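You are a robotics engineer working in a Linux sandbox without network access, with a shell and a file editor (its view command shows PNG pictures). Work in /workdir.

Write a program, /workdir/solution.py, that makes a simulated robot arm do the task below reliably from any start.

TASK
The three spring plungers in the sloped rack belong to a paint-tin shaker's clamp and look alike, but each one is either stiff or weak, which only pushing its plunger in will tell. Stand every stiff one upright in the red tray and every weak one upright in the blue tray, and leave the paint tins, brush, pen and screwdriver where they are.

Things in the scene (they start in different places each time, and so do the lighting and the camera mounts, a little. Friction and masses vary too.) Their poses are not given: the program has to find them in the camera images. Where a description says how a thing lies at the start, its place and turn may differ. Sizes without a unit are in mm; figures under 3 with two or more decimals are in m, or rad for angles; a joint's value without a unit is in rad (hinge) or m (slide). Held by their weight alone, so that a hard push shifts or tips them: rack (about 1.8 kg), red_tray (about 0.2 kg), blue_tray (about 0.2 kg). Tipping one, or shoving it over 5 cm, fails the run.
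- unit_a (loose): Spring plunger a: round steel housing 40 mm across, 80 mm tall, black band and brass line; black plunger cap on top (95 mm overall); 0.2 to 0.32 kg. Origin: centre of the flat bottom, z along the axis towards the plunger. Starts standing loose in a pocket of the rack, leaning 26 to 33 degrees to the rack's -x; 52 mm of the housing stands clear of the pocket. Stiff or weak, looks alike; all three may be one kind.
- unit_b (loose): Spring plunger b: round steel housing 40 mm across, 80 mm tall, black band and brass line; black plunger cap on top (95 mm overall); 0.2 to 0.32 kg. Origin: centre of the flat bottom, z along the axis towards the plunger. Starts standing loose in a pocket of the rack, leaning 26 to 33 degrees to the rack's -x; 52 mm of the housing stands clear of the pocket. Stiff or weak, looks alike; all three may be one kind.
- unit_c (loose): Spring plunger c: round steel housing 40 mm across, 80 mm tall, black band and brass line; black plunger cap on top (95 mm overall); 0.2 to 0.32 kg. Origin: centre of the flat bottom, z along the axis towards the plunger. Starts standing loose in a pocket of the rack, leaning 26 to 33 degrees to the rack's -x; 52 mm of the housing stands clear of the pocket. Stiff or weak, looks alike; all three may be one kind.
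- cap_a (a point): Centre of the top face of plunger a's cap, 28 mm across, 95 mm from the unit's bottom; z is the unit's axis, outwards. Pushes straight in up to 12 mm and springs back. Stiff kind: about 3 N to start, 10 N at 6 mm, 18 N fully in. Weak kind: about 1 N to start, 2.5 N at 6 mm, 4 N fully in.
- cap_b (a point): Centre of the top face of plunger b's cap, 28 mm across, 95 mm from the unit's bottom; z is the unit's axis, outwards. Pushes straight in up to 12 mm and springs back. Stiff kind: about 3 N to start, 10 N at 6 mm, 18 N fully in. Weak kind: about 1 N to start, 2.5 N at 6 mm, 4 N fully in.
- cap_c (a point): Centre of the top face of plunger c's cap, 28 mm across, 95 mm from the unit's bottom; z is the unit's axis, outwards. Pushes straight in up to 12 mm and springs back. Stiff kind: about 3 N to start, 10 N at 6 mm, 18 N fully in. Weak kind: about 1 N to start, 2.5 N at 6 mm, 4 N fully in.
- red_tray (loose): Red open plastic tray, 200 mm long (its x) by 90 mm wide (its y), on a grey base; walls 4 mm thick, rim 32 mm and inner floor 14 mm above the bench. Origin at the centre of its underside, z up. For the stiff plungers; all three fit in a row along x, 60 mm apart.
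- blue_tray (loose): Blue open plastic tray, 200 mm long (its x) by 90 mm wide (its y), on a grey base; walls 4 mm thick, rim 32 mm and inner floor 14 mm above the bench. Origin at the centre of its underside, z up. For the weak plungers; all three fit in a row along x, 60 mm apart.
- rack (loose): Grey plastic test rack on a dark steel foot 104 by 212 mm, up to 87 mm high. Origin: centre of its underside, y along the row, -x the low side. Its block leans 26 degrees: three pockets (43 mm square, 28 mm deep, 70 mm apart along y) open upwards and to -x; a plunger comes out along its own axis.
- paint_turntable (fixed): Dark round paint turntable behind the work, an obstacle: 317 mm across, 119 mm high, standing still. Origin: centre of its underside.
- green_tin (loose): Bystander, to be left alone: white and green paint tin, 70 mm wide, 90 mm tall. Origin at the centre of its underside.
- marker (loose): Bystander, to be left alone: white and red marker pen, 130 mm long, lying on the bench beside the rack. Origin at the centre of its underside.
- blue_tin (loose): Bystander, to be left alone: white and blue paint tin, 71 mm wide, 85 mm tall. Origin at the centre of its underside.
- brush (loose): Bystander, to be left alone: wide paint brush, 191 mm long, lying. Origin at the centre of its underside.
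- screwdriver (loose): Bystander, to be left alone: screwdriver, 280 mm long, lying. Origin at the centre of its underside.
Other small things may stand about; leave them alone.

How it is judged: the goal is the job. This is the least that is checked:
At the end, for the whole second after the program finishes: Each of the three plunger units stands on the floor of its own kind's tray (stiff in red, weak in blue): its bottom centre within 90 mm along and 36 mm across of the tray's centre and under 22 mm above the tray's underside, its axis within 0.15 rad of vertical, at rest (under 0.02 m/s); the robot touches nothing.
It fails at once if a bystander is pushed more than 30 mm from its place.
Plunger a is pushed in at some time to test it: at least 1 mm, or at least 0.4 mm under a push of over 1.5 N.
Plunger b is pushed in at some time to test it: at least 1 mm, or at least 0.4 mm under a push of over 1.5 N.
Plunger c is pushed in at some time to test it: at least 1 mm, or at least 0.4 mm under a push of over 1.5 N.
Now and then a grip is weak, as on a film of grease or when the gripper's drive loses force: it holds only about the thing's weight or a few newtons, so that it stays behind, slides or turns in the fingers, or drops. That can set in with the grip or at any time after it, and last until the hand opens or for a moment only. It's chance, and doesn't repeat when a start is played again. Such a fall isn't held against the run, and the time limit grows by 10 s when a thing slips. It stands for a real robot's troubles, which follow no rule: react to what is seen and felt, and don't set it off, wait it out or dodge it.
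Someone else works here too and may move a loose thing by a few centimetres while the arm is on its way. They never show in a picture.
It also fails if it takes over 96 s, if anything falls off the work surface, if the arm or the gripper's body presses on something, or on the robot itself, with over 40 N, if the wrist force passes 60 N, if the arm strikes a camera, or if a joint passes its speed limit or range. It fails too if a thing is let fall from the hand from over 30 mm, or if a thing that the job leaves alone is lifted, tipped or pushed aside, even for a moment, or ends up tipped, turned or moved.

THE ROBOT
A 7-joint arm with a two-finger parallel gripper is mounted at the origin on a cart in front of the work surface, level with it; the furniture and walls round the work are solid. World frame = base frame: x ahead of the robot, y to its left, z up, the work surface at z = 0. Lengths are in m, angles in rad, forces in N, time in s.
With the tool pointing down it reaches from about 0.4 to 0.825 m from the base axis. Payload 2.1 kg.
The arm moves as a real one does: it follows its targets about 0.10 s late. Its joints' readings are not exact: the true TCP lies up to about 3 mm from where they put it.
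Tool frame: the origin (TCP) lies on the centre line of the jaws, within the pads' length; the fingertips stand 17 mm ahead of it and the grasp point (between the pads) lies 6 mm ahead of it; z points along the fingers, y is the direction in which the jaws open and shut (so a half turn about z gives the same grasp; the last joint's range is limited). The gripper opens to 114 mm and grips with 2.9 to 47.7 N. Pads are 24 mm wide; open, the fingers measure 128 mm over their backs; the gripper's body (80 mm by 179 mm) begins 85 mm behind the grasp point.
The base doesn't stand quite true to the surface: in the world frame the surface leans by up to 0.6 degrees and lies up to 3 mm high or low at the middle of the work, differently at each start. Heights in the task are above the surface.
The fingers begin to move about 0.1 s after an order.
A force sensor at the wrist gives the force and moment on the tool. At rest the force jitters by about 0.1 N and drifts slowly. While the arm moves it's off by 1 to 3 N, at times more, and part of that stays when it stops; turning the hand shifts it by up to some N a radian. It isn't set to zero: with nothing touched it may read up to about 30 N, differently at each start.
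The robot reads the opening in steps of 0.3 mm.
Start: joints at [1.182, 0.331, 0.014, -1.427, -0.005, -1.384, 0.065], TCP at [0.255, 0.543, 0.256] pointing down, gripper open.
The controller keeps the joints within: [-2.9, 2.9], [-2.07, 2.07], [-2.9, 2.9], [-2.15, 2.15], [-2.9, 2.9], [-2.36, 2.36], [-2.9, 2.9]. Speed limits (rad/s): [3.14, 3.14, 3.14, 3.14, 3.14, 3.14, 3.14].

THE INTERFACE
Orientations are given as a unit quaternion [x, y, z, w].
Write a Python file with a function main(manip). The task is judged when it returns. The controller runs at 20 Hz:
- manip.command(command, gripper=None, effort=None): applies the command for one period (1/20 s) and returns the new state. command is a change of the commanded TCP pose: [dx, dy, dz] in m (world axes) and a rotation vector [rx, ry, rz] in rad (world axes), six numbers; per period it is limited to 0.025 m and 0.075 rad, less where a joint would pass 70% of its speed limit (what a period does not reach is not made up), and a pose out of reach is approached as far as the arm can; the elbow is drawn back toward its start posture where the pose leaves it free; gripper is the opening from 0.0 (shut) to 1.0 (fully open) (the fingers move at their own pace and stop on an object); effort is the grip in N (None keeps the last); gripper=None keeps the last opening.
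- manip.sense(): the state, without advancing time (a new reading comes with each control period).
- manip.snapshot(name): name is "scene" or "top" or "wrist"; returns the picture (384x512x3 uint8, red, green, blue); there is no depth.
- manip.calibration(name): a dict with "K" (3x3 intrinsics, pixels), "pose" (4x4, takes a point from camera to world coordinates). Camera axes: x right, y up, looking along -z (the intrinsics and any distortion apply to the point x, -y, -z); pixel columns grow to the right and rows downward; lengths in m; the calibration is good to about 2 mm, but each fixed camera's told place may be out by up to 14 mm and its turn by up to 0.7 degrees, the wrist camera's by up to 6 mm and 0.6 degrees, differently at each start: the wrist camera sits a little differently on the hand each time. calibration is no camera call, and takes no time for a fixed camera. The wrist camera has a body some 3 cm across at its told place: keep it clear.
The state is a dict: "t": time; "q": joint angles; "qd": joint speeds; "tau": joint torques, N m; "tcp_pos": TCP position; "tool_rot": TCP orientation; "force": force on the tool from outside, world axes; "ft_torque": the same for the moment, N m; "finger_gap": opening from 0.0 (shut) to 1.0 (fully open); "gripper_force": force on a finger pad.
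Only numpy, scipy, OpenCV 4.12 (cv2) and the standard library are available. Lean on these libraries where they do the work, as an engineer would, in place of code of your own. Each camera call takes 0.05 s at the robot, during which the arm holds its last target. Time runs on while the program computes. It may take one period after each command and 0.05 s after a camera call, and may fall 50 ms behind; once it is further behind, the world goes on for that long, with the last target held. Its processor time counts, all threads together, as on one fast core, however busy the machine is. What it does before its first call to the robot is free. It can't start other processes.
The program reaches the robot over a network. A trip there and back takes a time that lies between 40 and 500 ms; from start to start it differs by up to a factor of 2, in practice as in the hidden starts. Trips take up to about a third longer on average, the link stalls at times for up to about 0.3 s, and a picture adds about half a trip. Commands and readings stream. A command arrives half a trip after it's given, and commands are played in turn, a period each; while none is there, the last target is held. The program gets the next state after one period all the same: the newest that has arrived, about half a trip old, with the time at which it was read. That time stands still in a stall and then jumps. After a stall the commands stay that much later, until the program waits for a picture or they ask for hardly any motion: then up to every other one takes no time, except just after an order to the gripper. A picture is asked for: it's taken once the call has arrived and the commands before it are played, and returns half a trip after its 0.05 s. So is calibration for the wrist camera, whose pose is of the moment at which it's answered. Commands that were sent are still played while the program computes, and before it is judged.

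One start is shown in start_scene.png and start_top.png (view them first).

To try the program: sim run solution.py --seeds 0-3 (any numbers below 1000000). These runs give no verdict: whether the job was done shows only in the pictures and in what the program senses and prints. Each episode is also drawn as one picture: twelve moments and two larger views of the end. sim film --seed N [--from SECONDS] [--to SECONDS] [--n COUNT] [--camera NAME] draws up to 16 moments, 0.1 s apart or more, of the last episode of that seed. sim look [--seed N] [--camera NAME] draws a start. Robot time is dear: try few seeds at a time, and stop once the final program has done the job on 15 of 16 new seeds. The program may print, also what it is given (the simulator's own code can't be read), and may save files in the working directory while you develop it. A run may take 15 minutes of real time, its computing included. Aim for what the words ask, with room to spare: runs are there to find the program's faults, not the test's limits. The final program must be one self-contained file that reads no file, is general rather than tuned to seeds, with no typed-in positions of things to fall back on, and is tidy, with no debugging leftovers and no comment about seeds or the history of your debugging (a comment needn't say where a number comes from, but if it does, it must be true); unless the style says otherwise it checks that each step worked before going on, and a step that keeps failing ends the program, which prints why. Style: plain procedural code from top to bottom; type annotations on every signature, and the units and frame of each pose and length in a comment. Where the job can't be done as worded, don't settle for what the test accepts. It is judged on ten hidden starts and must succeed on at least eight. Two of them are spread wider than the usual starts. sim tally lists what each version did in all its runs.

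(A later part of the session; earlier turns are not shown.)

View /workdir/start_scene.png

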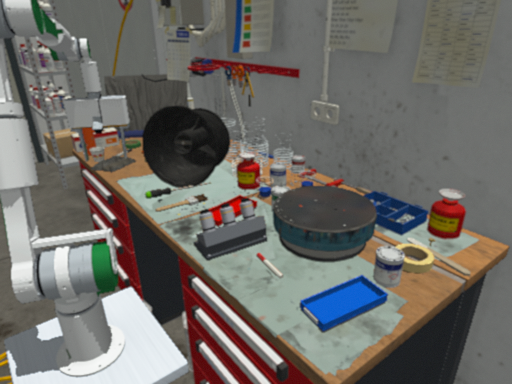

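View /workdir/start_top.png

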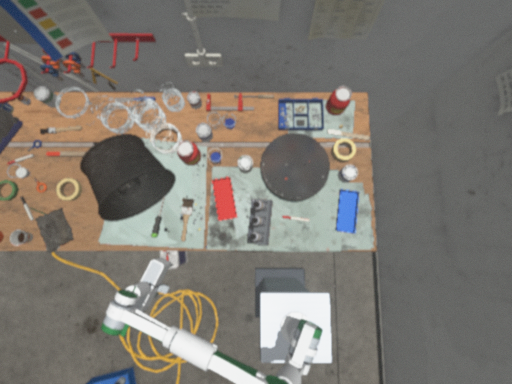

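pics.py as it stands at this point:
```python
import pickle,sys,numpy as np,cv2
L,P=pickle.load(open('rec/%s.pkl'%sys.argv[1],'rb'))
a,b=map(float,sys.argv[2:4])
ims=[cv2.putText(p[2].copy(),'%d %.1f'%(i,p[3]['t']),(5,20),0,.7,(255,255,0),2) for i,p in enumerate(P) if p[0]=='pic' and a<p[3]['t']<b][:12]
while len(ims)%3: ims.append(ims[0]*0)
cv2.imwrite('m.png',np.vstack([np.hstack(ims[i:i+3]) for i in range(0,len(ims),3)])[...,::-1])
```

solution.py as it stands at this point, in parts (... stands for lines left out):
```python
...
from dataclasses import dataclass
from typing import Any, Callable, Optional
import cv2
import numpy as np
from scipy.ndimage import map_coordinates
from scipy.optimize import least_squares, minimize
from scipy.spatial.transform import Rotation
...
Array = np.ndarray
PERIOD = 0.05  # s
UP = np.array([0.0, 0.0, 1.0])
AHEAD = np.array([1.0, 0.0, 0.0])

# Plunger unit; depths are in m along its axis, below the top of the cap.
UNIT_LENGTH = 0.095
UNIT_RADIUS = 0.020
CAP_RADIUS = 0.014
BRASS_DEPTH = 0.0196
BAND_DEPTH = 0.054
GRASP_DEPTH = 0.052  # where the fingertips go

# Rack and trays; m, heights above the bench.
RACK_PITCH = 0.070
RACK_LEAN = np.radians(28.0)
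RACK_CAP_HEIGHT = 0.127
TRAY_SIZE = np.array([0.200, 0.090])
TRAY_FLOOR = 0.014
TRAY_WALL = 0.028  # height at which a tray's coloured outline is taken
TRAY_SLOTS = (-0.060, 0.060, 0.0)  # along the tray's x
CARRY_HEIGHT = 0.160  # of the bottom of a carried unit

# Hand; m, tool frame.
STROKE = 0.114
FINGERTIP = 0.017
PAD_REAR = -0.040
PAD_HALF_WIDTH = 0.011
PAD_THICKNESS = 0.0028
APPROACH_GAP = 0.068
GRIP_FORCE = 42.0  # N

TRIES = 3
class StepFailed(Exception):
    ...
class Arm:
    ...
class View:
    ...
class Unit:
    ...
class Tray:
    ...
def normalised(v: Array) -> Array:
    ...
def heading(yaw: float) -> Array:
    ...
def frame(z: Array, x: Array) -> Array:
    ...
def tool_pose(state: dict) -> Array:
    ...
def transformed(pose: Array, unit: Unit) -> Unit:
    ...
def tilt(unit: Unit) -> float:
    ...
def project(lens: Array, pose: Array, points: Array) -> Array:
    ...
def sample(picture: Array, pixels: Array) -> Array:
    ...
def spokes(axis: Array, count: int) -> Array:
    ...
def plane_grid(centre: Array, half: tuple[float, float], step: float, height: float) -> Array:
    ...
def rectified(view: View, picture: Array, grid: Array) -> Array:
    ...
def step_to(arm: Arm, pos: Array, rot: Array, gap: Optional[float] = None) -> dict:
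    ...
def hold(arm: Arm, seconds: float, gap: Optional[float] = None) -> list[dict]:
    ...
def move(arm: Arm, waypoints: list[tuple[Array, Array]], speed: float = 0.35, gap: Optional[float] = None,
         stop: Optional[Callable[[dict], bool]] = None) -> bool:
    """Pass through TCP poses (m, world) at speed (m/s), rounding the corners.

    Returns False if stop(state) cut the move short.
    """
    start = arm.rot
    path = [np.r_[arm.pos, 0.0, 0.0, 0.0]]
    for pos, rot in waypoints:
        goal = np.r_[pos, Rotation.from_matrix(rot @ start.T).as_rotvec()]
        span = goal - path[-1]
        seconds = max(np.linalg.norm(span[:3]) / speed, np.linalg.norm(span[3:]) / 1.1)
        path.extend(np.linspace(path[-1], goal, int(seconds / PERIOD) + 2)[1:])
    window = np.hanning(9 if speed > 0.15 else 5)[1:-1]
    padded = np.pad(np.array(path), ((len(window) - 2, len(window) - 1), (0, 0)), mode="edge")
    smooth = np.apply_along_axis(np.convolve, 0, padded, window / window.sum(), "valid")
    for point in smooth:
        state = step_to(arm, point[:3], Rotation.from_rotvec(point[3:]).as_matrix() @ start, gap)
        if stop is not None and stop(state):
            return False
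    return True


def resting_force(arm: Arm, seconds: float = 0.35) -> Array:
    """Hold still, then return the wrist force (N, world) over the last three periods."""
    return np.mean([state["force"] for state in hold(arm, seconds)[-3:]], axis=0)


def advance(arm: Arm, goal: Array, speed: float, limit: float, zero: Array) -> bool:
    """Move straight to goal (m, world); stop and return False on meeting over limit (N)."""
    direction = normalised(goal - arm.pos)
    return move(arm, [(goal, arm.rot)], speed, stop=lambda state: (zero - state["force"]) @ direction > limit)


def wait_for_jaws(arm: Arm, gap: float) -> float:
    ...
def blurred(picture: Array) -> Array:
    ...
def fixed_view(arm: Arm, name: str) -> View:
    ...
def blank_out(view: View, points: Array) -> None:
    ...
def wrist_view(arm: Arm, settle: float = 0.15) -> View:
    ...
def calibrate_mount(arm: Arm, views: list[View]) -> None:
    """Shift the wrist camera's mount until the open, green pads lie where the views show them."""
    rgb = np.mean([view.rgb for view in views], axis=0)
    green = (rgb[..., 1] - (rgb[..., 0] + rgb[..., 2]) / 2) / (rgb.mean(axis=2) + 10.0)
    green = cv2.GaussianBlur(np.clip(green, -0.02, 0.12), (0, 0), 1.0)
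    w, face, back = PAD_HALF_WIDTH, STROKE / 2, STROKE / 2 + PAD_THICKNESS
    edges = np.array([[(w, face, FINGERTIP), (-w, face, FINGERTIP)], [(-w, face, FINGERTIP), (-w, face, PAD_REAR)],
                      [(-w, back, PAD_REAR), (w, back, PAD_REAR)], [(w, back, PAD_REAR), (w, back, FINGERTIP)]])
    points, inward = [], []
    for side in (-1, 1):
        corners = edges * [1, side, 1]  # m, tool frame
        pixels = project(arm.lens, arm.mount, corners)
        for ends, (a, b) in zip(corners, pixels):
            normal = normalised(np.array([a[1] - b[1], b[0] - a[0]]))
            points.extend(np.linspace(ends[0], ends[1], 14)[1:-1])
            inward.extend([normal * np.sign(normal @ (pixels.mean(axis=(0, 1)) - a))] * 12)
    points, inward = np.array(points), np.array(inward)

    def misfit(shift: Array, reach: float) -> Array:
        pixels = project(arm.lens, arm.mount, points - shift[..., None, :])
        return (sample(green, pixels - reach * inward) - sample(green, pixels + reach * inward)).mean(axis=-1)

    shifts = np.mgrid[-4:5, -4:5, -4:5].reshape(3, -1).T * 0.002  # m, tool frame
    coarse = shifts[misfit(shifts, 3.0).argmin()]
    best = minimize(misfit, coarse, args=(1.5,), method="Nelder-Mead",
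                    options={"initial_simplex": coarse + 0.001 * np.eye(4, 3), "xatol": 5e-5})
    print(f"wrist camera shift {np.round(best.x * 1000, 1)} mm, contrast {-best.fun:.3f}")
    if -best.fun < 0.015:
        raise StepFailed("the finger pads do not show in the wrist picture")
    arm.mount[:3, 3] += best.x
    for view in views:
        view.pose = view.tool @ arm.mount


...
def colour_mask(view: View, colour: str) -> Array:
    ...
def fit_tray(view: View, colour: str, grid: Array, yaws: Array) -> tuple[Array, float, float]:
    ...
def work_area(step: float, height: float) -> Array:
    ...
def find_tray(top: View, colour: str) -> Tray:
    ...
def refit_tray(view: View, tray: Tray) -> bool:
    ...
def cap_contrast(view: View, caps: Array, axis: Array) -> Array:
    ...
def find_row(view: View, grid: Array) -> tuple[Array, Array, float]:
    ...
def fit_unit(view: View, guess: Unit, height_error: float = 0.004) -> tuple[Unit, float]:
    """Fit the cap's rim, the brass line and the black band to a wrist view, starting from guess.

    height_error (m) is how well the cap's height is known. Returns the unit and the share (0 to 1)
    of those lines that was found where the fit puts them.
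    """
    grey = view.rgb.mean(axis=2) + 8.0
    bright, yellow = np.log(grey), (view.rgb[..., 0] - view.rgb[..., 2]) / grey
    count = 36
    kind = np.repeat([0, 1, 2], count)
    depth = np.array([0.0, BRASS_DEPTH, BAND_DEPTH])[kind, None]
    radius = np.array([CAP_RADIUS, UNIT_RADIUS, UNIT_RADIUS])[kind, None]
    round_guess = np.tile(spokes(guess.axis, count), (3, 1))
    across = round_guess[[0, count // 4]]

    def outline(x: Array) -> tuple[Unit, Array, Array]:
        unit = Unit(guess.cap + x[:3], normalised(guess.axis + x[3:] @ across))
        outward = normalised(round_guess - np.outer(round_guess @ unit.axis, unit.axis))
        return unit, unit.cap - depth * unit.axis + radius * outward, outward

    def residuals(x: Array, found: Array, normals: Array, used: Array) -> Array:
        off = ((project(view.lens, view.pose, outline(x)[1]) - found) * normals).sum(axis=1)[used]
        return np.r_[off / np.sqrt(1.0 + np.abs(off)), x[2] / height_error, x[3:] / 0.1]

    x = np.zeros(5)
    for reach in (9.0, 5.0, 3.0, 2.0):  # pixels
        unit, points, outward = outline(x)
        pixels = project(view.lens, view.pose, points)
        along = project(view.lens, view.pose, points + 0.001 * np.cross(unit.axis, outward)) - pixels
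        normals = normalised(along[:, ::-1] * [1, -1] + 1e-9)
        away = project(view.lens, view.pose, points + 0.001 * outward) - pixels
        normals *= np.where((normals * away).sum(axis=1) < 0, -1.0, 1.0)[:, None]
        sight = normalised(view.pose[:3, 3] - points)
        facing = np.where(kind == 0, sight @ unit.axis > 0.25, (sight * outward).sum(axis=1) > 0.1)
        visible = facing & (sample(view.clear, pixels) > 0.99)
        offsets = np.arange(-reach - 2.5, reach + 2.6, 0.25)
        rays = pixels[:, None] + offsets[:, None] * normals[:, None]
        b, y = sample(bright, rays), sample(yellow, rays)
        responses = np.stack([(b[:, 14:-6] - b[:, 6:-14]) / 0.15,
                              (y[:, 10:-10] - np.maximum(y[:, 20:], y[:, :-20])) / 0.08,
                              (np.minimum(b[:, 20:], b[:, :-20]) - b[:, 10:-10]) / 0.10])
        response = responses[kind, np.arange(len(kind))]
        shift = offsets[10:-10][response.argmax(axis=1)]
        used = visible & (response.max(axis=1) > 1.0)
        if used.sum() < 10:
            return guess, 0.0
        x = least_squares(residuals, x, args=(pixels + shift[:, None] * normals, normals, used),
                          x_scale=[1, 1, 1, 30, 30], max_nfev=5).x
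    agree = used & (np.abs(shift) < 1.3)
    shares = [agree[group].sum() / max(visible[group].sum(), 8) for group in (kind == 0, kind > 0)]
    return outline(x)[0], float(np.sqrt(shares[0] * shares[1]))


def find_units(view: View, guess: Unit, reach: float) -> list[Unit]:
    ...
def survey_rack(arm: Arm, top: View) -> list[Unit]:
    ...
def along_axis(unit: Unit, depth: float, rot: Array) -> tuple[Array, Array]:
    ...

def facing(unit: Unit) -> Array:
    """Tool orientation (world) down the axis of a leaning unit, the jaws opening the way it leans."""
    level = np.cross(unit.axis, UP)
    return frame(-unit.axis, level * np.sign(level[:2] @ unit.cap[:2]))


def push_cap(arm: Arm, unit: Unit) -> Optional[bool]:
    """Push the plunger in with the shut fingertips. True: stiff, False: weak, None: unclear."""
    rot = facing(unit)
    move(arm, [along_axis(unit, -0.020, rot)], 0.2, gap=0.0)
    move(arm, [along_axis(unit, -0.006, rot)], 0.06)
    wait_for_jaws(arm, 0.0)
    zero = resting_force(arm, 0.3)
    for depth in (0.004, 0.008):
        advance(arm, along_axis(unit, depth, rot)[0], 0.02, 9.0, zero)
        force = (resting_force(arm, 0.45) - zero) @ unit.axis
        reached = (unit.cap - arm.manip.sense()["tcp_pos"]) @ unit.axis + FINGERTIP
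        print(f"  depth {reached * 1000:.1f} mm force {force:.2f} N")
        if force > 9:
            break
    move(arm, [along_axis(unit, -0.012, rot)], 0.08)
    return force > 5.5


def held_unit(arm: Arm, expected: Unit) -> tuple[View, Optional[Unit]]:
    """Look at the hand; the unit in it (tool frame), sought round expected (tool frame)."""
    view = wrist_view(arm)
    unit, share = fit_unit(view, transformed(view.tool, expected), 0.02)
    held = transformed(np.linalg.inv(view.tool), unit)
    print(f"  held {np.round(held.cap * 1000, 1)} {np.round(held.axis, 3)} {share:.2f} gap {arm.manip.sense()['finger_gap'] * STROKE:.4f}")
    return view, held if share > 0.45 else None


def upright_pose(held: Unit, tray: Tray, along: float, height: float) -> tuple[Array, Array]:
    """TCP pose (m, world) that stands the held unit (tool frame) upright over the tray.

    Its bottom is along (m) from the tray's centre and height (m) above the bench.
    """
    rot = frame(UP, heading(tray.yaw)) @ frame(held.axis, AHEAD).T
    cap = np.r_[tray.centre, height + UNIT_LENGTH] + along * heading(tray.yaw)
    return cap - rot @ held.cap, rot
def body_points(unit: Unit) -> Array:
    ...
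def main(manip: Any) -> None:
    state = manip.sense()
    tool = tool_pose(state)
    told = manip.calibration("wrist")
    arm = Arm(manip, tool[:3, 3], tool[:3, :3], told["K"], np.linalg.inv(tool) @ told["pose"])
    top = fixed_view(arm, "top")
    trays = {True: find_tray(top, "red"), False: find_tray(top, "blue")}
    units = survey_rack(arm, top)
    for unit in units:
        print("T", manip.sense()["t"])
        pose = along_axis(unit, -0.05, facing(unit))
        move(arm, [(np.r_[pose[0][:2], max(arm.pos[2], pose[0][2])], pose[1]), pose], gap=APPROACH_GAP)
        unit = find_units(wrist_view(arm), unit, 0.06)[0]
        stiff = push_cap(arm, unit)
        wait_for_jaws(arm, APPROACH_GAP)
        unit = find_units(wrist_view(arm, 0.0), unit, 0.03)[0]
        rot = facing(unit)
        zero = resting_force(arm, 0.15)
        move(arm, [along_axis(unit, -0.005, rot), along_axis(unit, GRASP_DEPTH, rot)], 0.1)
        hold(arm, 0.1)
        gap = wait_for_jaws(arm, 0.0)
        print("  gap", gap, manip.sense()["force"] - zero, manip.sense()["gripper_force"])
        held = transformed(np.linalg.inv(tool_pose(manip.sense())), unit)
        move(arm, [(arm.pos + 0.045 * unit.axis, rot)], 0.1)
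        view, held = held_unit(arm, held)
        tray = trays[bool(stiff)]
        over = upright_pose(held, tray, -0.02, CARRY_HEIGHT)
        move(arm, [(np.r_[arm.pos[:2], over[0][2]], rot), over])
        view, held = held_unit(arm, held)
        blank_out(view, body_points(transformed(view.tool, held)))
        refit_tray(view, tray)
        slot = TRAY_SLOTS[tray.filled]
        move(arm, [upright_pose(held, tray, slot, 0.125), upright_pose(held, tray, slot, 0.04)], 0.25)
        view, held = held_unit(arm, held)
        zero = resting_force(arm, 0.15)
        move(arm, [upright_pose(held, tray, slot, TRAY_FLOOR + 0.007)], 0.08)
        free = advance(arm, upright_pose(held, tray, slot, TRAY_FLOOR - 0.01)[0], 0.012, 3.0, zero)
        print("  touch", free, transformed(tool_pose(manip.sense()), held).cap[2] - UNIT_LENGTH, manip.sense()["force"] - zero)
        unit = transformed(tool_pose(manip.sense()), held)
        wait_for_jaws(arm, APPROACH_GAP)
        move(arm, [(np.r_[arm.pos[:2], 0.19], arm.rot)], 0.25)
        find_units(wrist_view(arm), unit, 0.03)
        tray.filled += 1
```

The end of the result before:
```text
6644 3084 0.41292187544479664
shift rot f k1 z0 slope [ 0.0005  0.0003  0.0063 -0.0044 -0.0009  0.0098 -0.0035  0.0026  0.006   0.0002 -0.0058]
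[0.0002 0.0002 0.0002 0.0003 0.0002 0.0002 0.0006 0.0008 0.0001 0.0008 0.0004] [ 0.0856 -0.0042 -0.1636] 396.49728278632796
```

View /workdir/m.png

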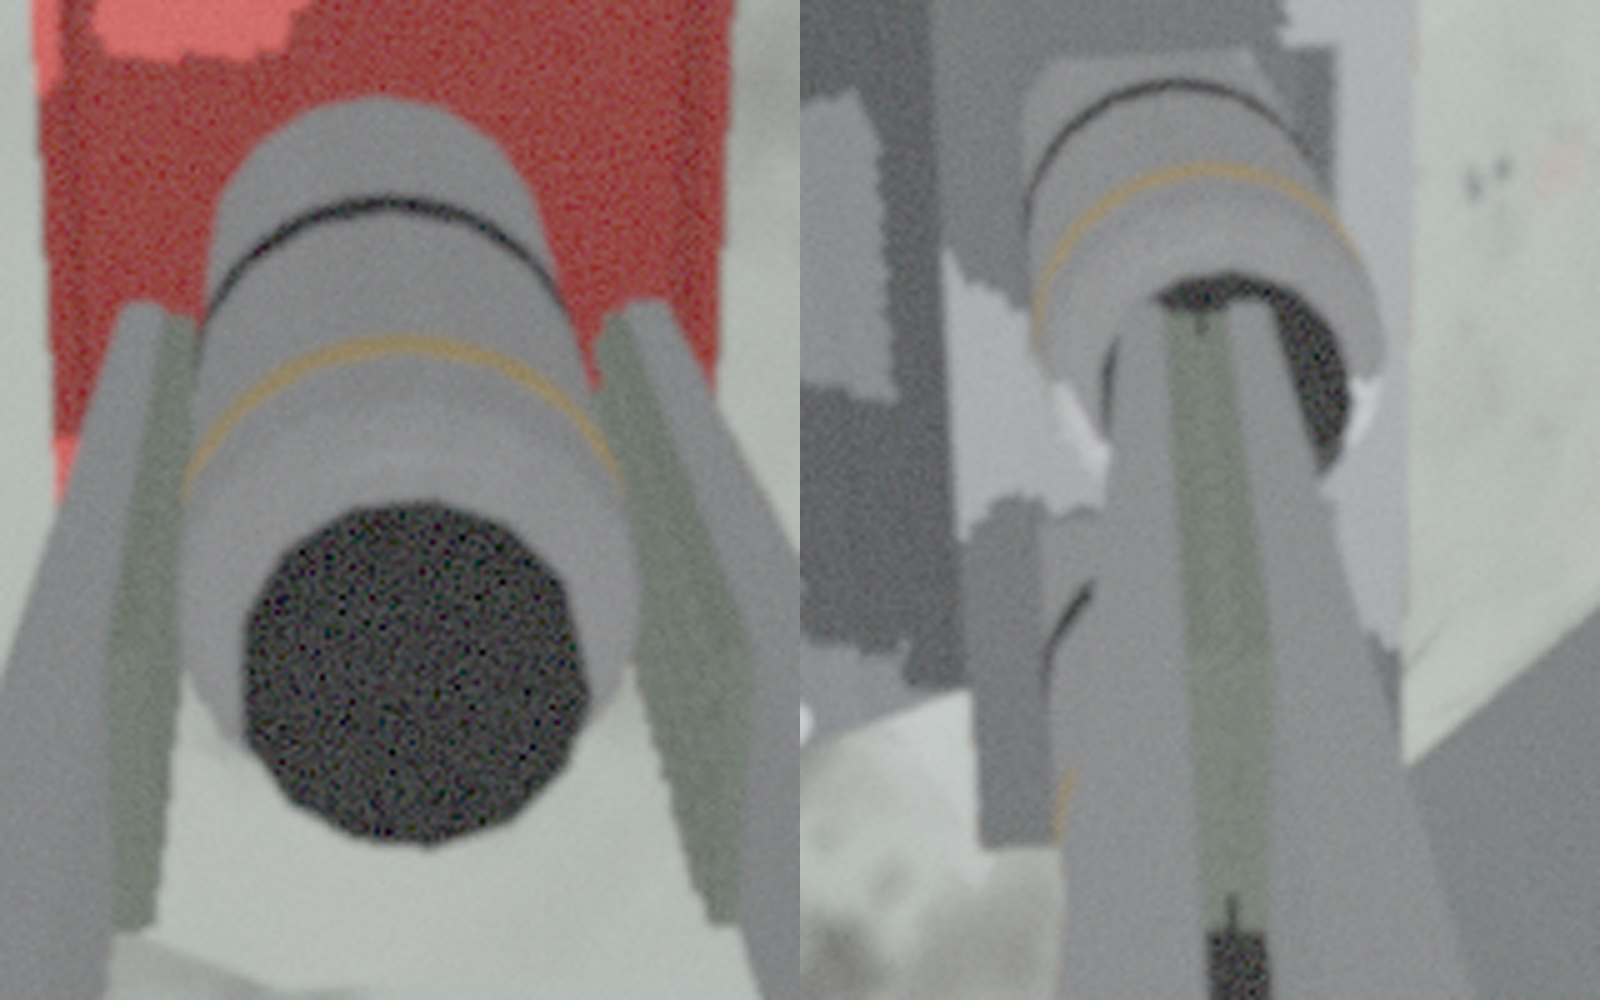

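```bash
cd /workdir; python3 - <<'E'
s=open('solution.py').read()
s=s.replace("CAP_RADIUS = 0.014\n","CAP_RADIUS = 0.014\nCAP_THICKNESS = 0.005\n")
s=s.replace("bright, yellow = np.log(grey), (view.rgb[..., 0] - view.rgb[..., 2]) / grey","yellow = (view.rgb[..., 0] - view.rgb[..., 2]) / grey")
s=s.replace("""    across = round_guess[[0, count // 4]]
""","""    across = round_guess[[0, count // 4]]
    depth[(kind == 0) & (round_guess @ (view.pose[:3, 3] - guess.cap) > CAP_RADIUS)] = CAP_THICKNESS
""")
s=s.replace("""        b, y = sample(bright, rays), sample(yellow, rays)
""","""        b, y = sample(grey, rays), sample(yellow, rays)
        b /= b.mean(axis=1, keepdims=True) + 1.0
""")
open('solution.py','w').write(s)
E
cat > a4.py <<'E'
import pickle,sys,numpy as np,cv2,solution as S
from solution import *
np.set_printoptions(precision=4,suppress=True,linewidth=150)
L,P=pickle.load(open('rec/0.pkl','rb'))
class M:
    def snapshot(s,n): return P[s.i][2]
    def sense(s): return P[s.i][3]
m=M();arm=Arm(m,None,None,P[0][2]['K'],np.linalg.inv(tool_pose(P[0][3]))@P[0][2]['pose'])
def V(i): m.i=i;return wrist_view(arm,0)
calibrate_mount(arm,[V(3),V(4)])
ax=normalised(np.array([.175,.395,.902]))
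caps=[[.4857,.2618,.131],[.5505,.2356,.131],[.615,.207,.131]]
for R_,t,br,ba in [(.014,.005,.0222,.0565),(.0137,.005,.0222,.0565),(.0137,.004,.022,.056),(.0137,.006,.023,.057),(.0137,.003,.021,.055)]:
  S.CAP_RADIUS,S.CAP_THICKNESS,S.BRASS_DEPTH,S.BAND_DEPTH=R_,t,br,ba;print(R_,t)
  for k in range(2):
    for i in (4,5+6*k,6+6*k):
        u,s=fit_unit(V(i),Unit(np.array(caps[k]),ax),.05);print(i,u.cap,u.axis,round(s,2),end=' | ')
        if i==4+0: pass
        print()
    v=V(9+6*k);u,s=fit_unit(v,transformed(v.tool,Unit(np.array([0,0,[-.027,-.04][k]]),-UP)),.05);h=transformed(np.linalg.inv(v.tool),u);print('held',h.cap,h.axis,round(s,2))
    u,s=fit_unit(V(10+6*k),Unit(np.array([[.508,-.264,.11],[.629,-.24,.11]][k]),UP),.05);print('stand',u.cap,u.axis,round(s,2))
# contacts
for a,b in zip(L,L[1:]):
    if a[2]['gripper_force']<.1<b[2]['gripper_force'] and b[2]['finger_gap']<.05: print([s['tcp_pos']+tool_pose(s)[:3,2]*.017 for s in (a[2],b[2])])
# kinematics
Q=np.array([l[2]['q'] for l in L[::5]]);T=np.array([tool_pose(l[2]) for l in L[::5]])
def fk(q,x,sg):
    Rm=np.tile(np.eye(3),(len(q),1,1));p=np.zeros((len(q),3))
    for j in range(7):
        Rm=Rm@Rotation.from_rotvec(np.outer(q[:,j],[0,0,1] if j%2==0 else [0,sg[j//2],0])).as_matrix()
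        if j%2==0: p=p+Rm[:,:,2]*x[j//2]
    return p,Rm
for sg in [(1,1,1),(1,-1,-1),(1,-1,1),(1,1,-1)]:
    r=least_squares(lambda x:(fk(Q,x,sg)[0]-T[:,:3,3]).ravel(),[.3,.45,.48,.3]);print(sg,r.x,abs(r.fun).max(),Rotation.from_matrix(fk(Q,r.x,sg)[1].transpose(0,2,1)@T[:,:3,:3]).as_rotvec()[[0,100]])
E
python3 a4.py
```

```text
wrist camera shift [ 2.1 -2.5  5.5] mm, contrast 0.059
0.014 0.005
4 [0.484  0.2658 0.1236] [0.1675 0.3937 0.9039] 0.96 | 
5 [0.4829 0.2613 0.1234] [0.1569 0.3992 0.9033] 0.98 | 
6 [0.4838 0.2619 0.126 ] [0.1603 0.3983 0.9032] 1.0 | 
held [-0.0043  0.     -0.0219] [-0.0029  0.0087 -1.    ] 0.98
stand [ 0.5065 -0.2643  0.0976] [-0.0055 -0.0139  0.9999] 0.94
4 [0.5501 0.2398 0.1229] [0.1604 0.3971 0.9037] 0.96 | 
11 [0.5478 0.2344 0.1236] [0.1578 0.4003 0.9027] 1.0 | 
12 [0.5488 0.2358 0.1262] [0.1625 0.3972 0.9033] 1.0 | 
held [-0.0037  0.     -0.0351] [ 0.0024  0.0093 -1.    ] 0.96
stand [ 0.6275 -0.2405  0.098 ] [-0.0074 -0.0183  0.9998] 0.93
0.0137 0.005
4 [0.4858 0.2652 0.1274] [0.1739 0.3819 0.9077] 0.96 | 
5 [0.4848 0.2621 0.1267] [0.1687 0.395  0.9031] 0.98 | 
6 [0.4856 0.2625 0.1285] [0.1723 0.3949 0.9024] 1.0 | 
held [-0.003  -0.     -0.0238] [ 0.008   0.0101 -0.9999] 1.0
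stand [ 0.5077 -0.2639  0.1016] [ 0.004  -0.0096  0.9999] 0.94
4 [0.5511 0.2395 0.1271] [0.1617 0.3868 0.9079] 0.96 | 
11 [0.5498 0.2354 0.1269] [0.1701 0.3957 0.9025] 1.0 | 
12 [0.5504 0.2364 0.1286] [0.1726 0.393  0.9032] 1.0 | 
held [-0.0025 -0.     -0.0367] [ 0.0141  0.0081 -0.9999] 0.99
stand [ 0.6288 -0.2401  0.1022] [ 0.0046 -0.0131  0.9999] 0.98
0.0137 0.004
4 [0.4868 0.2646 0.1294] [0.1772 0.3746 0.9101] 0.96 | 
5 [0.4853 0.2623 0.1273] [0.1721 0.3942 0.9028] 0.98 | 
6 [0.4862 0.2626 0.1292] [0.1764 0.393  0.9025] 1.0 | 
held [-0.0023 -0.0001 -0.0247] [ 0.0156  0.0078 -0.9998] 0.96
stand [ 0.5082 -0.2637  0.1028] [ 0.0082 -0.0099  0.9999] 0.94
4 [0.5514 0.2393 0.1283] [0.1624 0.3825 0.9096] 0.96 | 
11 [0.5503 0.2355 0.1275] [0.174  0.3965 0.9014] 0.98 | 
12 [0.5511 0.2365 0.1293] [0.1769 0.39   0.9037] 1.0 | 
held [-0.0016 -0.0001 -0.0376] [ 0.0226  0.0053 -0.9997] 0.79
stand [ 0.6292 -0.24    0.1031] [ 0.0075 -0.0107  0.9999] 0.98
0.0137 0.006
4 [0.484  0.2661 0.1238] [0.1663 0.3941 0.9039] 0.96 | 
5 [0.4838 0.2618 0.1252] [0.1627 0.3975 0.903 ] 0.98 | 
6 [0.4845 0.2623 0.1272] [0.1656 0.3969 0.9028] 1.0 | 
held [-0.0041  0.     -0.0228] [-0.0016  0.011  -0.9999] 1.0
stand [ 0.5072 -0.264   0.1006] [ 0.0009 -0.0115  0.9999] 0.94
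4 [0.5505 0.24   0.1245] [0.1631 0.3947 0.9042] 0.96 | 
11 [0.5488 0.235  0.1256] [0.1642 0.3971 0.903 ] 1.0 | 
12 [0.5495 0.2362 0.1276] [0.167  0.3952 0.9033] 1.0 | 
held [-0.0036  0.0001 -0.0356] [ 0.0044  0.0096 -0.9999] 0.99
stand [ 0.6281 -0.2403  0.1006] [-0.0014 -0.014   0.9999] 0.98
0.0137 0.003
4 [0.488  0.264  0.1318] [0.1788 0.3712 0.9112] 0.96 | 
5 [0.4863 0.2626 0.1287] [0.1741 0.3935 0.9027] 0.98 | 
6 [0.4871 0.2628 0.1303] [0.1805 0.3923 0.902 ] 1.0 | 
held [-0.0012 -0.0002 -0.0259] [ 0.0204  0.0101 -0.9997] 0.94
stand [ 0.5088 -0.2635  0.1041] [ 0.0112 -0.0086  0.9999] 0.94
4 [0.552  0.2389 0.1306] [0.1621 0.3787 0.9112] 0.96 | 
11 [0.5511 0.2357 0.1286] [0.1764 0.396  0.9012] 0.98 | 
12 [0.5521 0.2367 0.1305] [0.1812 0.3888 0.9033] 1.0 | 
held [-0.0006 -0.0002 -0.0385] [ 0.0285  0.0054 -0.9996] 0.78
stand [ 0.6298 -0.2398  0.1048] [ 0.0107 -0.0091  0.9999] 0.98
[array([0.4888, 0.2624, 0.1366]), array([0.4885, 0.2615, 0.1353])]
[array([0.5534, 0.2366, 0.1368]), array([0.553 , 0.2358, 0.1353])]
[array([0.6177, 0.2105, 0.136 ]), array([0.6174, 0.2096, 0.1345])]
(1, 1, 1) [-0.2632  0.2254 -0.1283 -0.4958] 0.21706259769899244 [[ 1.028  -0.0677 -2.9679]
 [ 0.9532 -0.2385 -2.984 ]]
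(1, -1, -1) [0.2525 0.5259 0.4391 0.408 ] 0.050403738906082296 [[-0.      0.     -3.1416]
 [ 0.     -0.      3.1416]]
(1, -1, 1) [ 0.3209  0.1276  0.6115 -0.0683] 0.12438145104172121 [[ 3.0781 -0.2031  0.5949]
 [ 1.7015 -2.6189 -0.3406]]
(1, 1, -1) [-0.4247  0.9126 -0.2111 -0.0896] 0.19706342599073076 [[ 3.1024 -0.2047  0.4495]
 [ 1.3377 -2.1765  0.9183]]
```

```bash
cd /workdir; cat > kin.py <<'E'
import pickle,numpy as np
from solution import *
np.set_printoptions(precision=4,suppress=True,linewidth=150)
L,P=pickle.load(open('rec/0.pkl','rb'))
Q=np.array([l[2]['q'] for l in L[::3]]);T=np.array([tool_pose(l[2]) for l in L[::3]])
sg=(1,-1,-1)
def fk(q,x):
    Rm=np.tile(np.eye(3),(len(q),1,1));p=np.zeros((len(q),3))
    for j in range(7):
        Rm=Rm@Rotation.from_rotvec(np.outer(q[:,j],[0,0,1] if j%2==0 else [0,sg[j//2],0])).as_matrix()
        p=p+Rm[:,:,0]*x[4+j]
        if j%2==0: p=p+Rm[:,:,2]*x[j//2]+Rm[:,:,1]*x[11+j//2]
    return p,Rm
r=least_squares(lambda x:np.r_[(fk(Q,x)[0]-T[:,:3,3]).ravel(),x[4:]*1e-4],np.r_[.3,.45,.48,.3,np.zeros(11)]);print(r.x,abs(r.fun).max())
print(Q.min(0),Q.max(0))
E
python3 kin.py
```

```text
[ 0.2136  0.475   0.4515  0.3232 -0.      0.     -0.     -0.      0.      0.     -0.      0.0664 -0.0673 -0.0361 -0.    ] 6.731999897070288e-06
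[-0.3651  0.2356 -0.3046 -1.74   -0.2868 -1.7464 -0.6483] [ 1.182   0.7552  0.1234 -1.0133  0.1065 -0.9605  1.1262]
```

```bash
cd /workdir; python3 - <<'E'
s=open('solution.py').read()
s=s.replace("CAP_RADIUS = 0.014\nCAP_THICKNESS = 0.005\nBRASS_DEPTH = 0.0196\nBAND_DEPTH = 0.054","CAP_RADIUS = 0.0136\nCAP_THICKNESS = 0.004\nBRASS_DEPTH = 0.022\nBAND_DEPTH = 0.056")
s=s.replace("RACK_CAP_HEIGHT = 0.127","RACK_CAP_HEIGHT = 0.132").replace("RACK_LEAN = np.radians(28.0)","RACK_LEAN = np.radians(27.0)")
s=s.replace("PAD_REAR = -0.040","PAD_FRONT = 0.0145\nPAD_REAR = -0.0425")
s=s.replace("""    edges = np.array([[(w, face, FINGERTIP), (-w, face, FINGERTIP)], [(-w, face, FINGERTIP), (-w, face, PAD_REAR)],
                      [(-w, back, PAD_REAR), (w, back, PAD_REAR)], [(w, back, PAD_REAR), (w, back, FINGERTIP)]])""",
"""    edges = np.array([[(w, face, PAD_FRONT), (-w, face, PAD_FRONT)], [(-w, face, PAD_FRONT), (-w, face, PAD_REAR)],
                      [(-w, back, PAD_REAR), (w, back, PAD_REAR)], [(w, back, PAD_REAR), (w, back, PAD_FRONT)]])""")
s=s.replace("np.hanning(9 if speed > 0.15 else 5)","np.hanning(5 + round(22 * speed))")
s=s.replace('''def advance(arm''','''def rebase(arm: Arm) -> None:
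    """Take the measured pose as the commanded one; for an arm at rest that touches nothing."""
    tool = tool_pose(arm.manip.sense())
    arm.pos, arm.rot = tool[:3, 3], tool[:3, :3]


def advance(arm''')
a=s.index("def push_cap");b=s.index("def held_unit")
s=s[:a]+'''def push_cap(arm: Arm, unit: Unit) -> Optional[bool]:
    """Push the plunger in with the shut fingertips. True: stiff, False: weak, None: unclear."""
    rot = facing(unit)
    move(arm, [along_axis(unit, -0.016, rot)], 0.1, gap=0.0)
    wait_for_jaws(arm, 0.0)
    zero = resting_force(arm, 0.2)
    rebase(arm)
    depths = []  # of the fingertips below the cap as seen, m

    def touching(state: dict) -> bool:
        depths.append((unit.cap - state["tcp_pos"]) @ unit.axis + FINGERTIP)
        return state["gripper_force"] > 0.2 or (state["force"] - zero) @ unit.axis > 2.5

    stiff = None
    if not move(arm, [along_axis(unit, 0.014, rot)], 0.018, stop=touching):
        contact = np.mean(depths[-2:])
        move(arm, [along_axis(unit, contact + 0.0075, rot)], 0.02)
        force = (resting_force(arm, 0.45) - zero) @ unit.axis
        touching(arm.manip.sense())
        travel = depths[-1] - contact
        weak_force, stiff_force = 1.0 + 250.0 * travel, 3.0 + 1200.0 * travel
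        print(f"  pushed in {travel * 1000:.1f} mm with {force:.1f} N; contact {contact * 1000:.1f} pad {arm.manip.sense()['gripper_force']:.2f}")
        place = (force - weak_force) / (stiff_force - weak_force)  # 0: on the weak curve, 1: on the stiff one
        if travel > 0.0025 and -0.4 < place < 1.8 and abs(place - 0.5) > 0.1:
            stiff = bool(place > 0.5)
    move(arm, [along_axis(unit, -0.014, rot)], 0.08)
    return stiff


'''+s[b:]
open('solution.py','w').write(s)
a=s.index("        tray = trays[bool(stiff)]")
s=s[:a]+'''        tray = trays[n==1]
        over = upright_pose(held, tray, -0.02, CARRY_HEIGHT)
        k=[0]
        def st(s):
            k[0]+=1
            return k[0]>[22,30,28][n]
        move(arm, [(np.r_[arm.pos[:2], over[0][2]], rot), over],stop=st)
        v=(arm.pos-manip.sense()['tcp_pos']);v=normalised(v*[1,1,0])*.015*(n<2)
        for i in range(6): step_to(arm,arm.pos+v,arm.rot,STROKE)
        print('drop at',arm.pos)
        move(arm,[(np.r_[arm.pos[:2],.28],frame(-UP,AHEAD))]);wrist_view(arm,.5);fixed_view(arm,'top')
    for y in (-.2,0,.2,.42):
        move(arm,[(np.r_[.5,y,.26],frame(-UP,AHEAD))]);wrist_view(arm,.3)
'''
s=s.replace("for unit in units:","for n,unit in enumerate(units):")
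open('dev.py','w').write(s+open('wrap.txt').read())
E
sim run dev.py --seeds 1; python3 pics.py 1 0 99 >/dev/null; cat > pics.py <<'E'
import pickle,sys,numpy as np,cv2
L,P=pickle.load(open('rec/%s.pkl'%sys.argv[1],'rb'))
a,b=map(float,sys.argv[2:4]);z=float(sys.argv[4]) if len(sys.argv)>4 else 0
ims=[cv2.putText(p[2].copy(),'%d %.1f'%(i,p[3]['t']),(5,20),0,.7,(255,255,0),2) for i,p in enumerate(P) if p[0]=='pic' and a<p[3]['t']<b and p[3]['tcp_pos'][2]>z][:12]
while len(ims)%3: ims.append(ims[0]*0)
cv2.imwrite('m.png',np.vstack([np.hstack(ims[i:i+3]) for i in range(0,len(ims),3)])[...,::-1])
E
python3 pics.py 1 5 99 .24
```

View /workdir/m.png

```text
seed 1: ran (49.22 s, 0.65 s of it while the program computed)
  peaks (forces smoothed over 0.04 s; joint_speed as a share of its limit): {'wrist_N': 7.72, 'joint_speed': 0.34}
  printed:
    red tray at [ 0.514 -0.234], yaw 0.10, share 0.92
    blue tray at [0.49  0.468], yaw -0.10, share 0.87
    rack [0.548 0.3   0.132] [0.97 0.26 0.  ] 0.44
    wrist camera shift [1.3 3.4 2.4] mm, contrast 0.045
    rack [0.56  0.288 0.132] [0.97 0.26 0.  ] 0.55
    [0.0, 0.0, 0.0]
    [0.96, 0.94, 0.95]
    T 2.7333
        unit [0.4927 0.2697 0.1301] [-0.09   0.426  0.9  ] 0.98
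        unit [0.5069 0.3134 0.1375] [-0.07   0.423  0.903] 0.00
      pushed in 4.4 mm with 7.2 N; contact -3.7 pad 3.61
        unit [0.4927 0.2702 0.1309] [-0.087  0.425  0.901] 0.97
      gap 0.039053584639774534 [-0.08805382 -0.01176996  2.96498119] 41.9627685052221
      held [  1.2  -0.6 -34.9] [ 0.016 -0.005 -1.   ] 0.83 gap 0.0391
    drop at [0.45823407 0.55140851 0.22007943]
    T 14.4917
        unit [0.5597 0.289  0.1292] [-0.093  0.425  0.901] 0.98
        unit [0.571  0.3344 0.1319] [-0.096  0.399  0.912] 0.00
        unit [0.5214 0.2712 0.1316] [-0.12   0.435  0.892] 0.00
      pushed in 4.7 mm with 7.2 N; contact -3.6 pad 3.59
        unit [0.5606 0.2883 0.1303] [-0.088  0.426  0.901] 1.00
        unit [0.5346 0.3202 0.1294] [-0.088  0.392  0.916] 0.00
        unit [0.5343 0.2666 0.1358] [0.074 0.451 0.889] 0.00
      gap 0.039053584639774534 [-0.16366333 -0.24297889  2.48561553] 41.88502975596748
      held [  1.4  -0.8 -35.3] [ 0.018 -0.012 -1.   ] 0.83 gap 0.0391
    drop at [ 0.50215372 -0.15500846  0.21972021]
    T 26.975
        unit [0.6276 0.3056 0.1284] [-0.091  0.426  0.9  ] 0.98
        unit [0.589  0.2888 0.1313] [-0.123  0.431  0.894] 0.00
        unit [0.6385 0.3523 0.1327] [-0.16   0.398  0.903] 0.31
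      pushed in 4.4 mm with 7.0 N; contact -4.5 pad 3.45
        unit [0.6277 0.3062 0.1297] [-0.089  0.426  0.9  ] 0.98
        unit [0.5983 0.2925 0.1317] [-0.005  0.459  0.888] 0.00
      gap 0.039053584639774534 [-0.2346445  -0.66294341  3.07528197] 41.85262211280602
      held [  1.1  -0.3 -34.7] [ 0.017  0.005 -1.   ] 0.80 gap 0.0388
    drop at [0.46959012 0.46971045 0.22032133]
    REC rec/1.pkl 47.875
seed 1 drawn, picture: /workdir/pics/film_4_1.png
1 run
```

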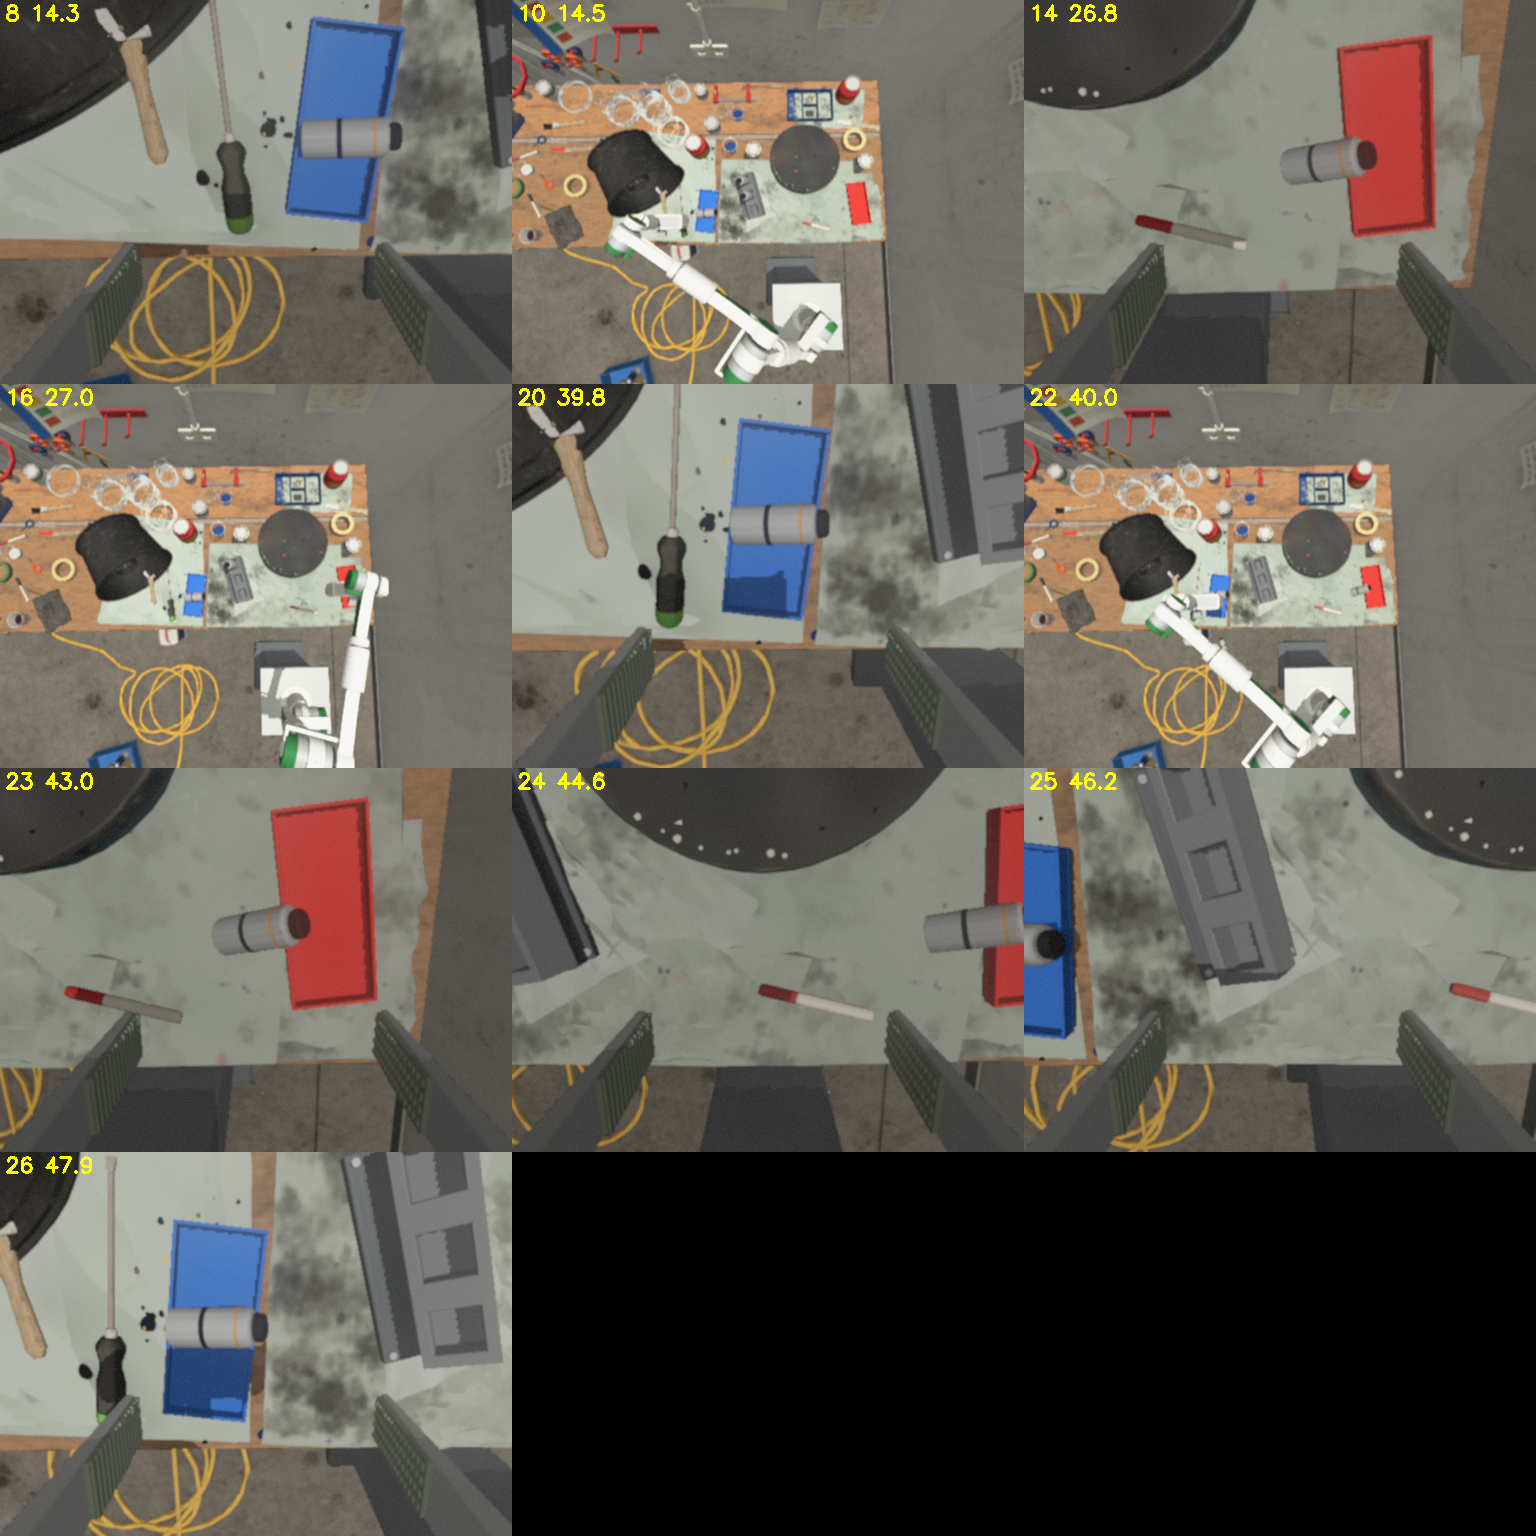

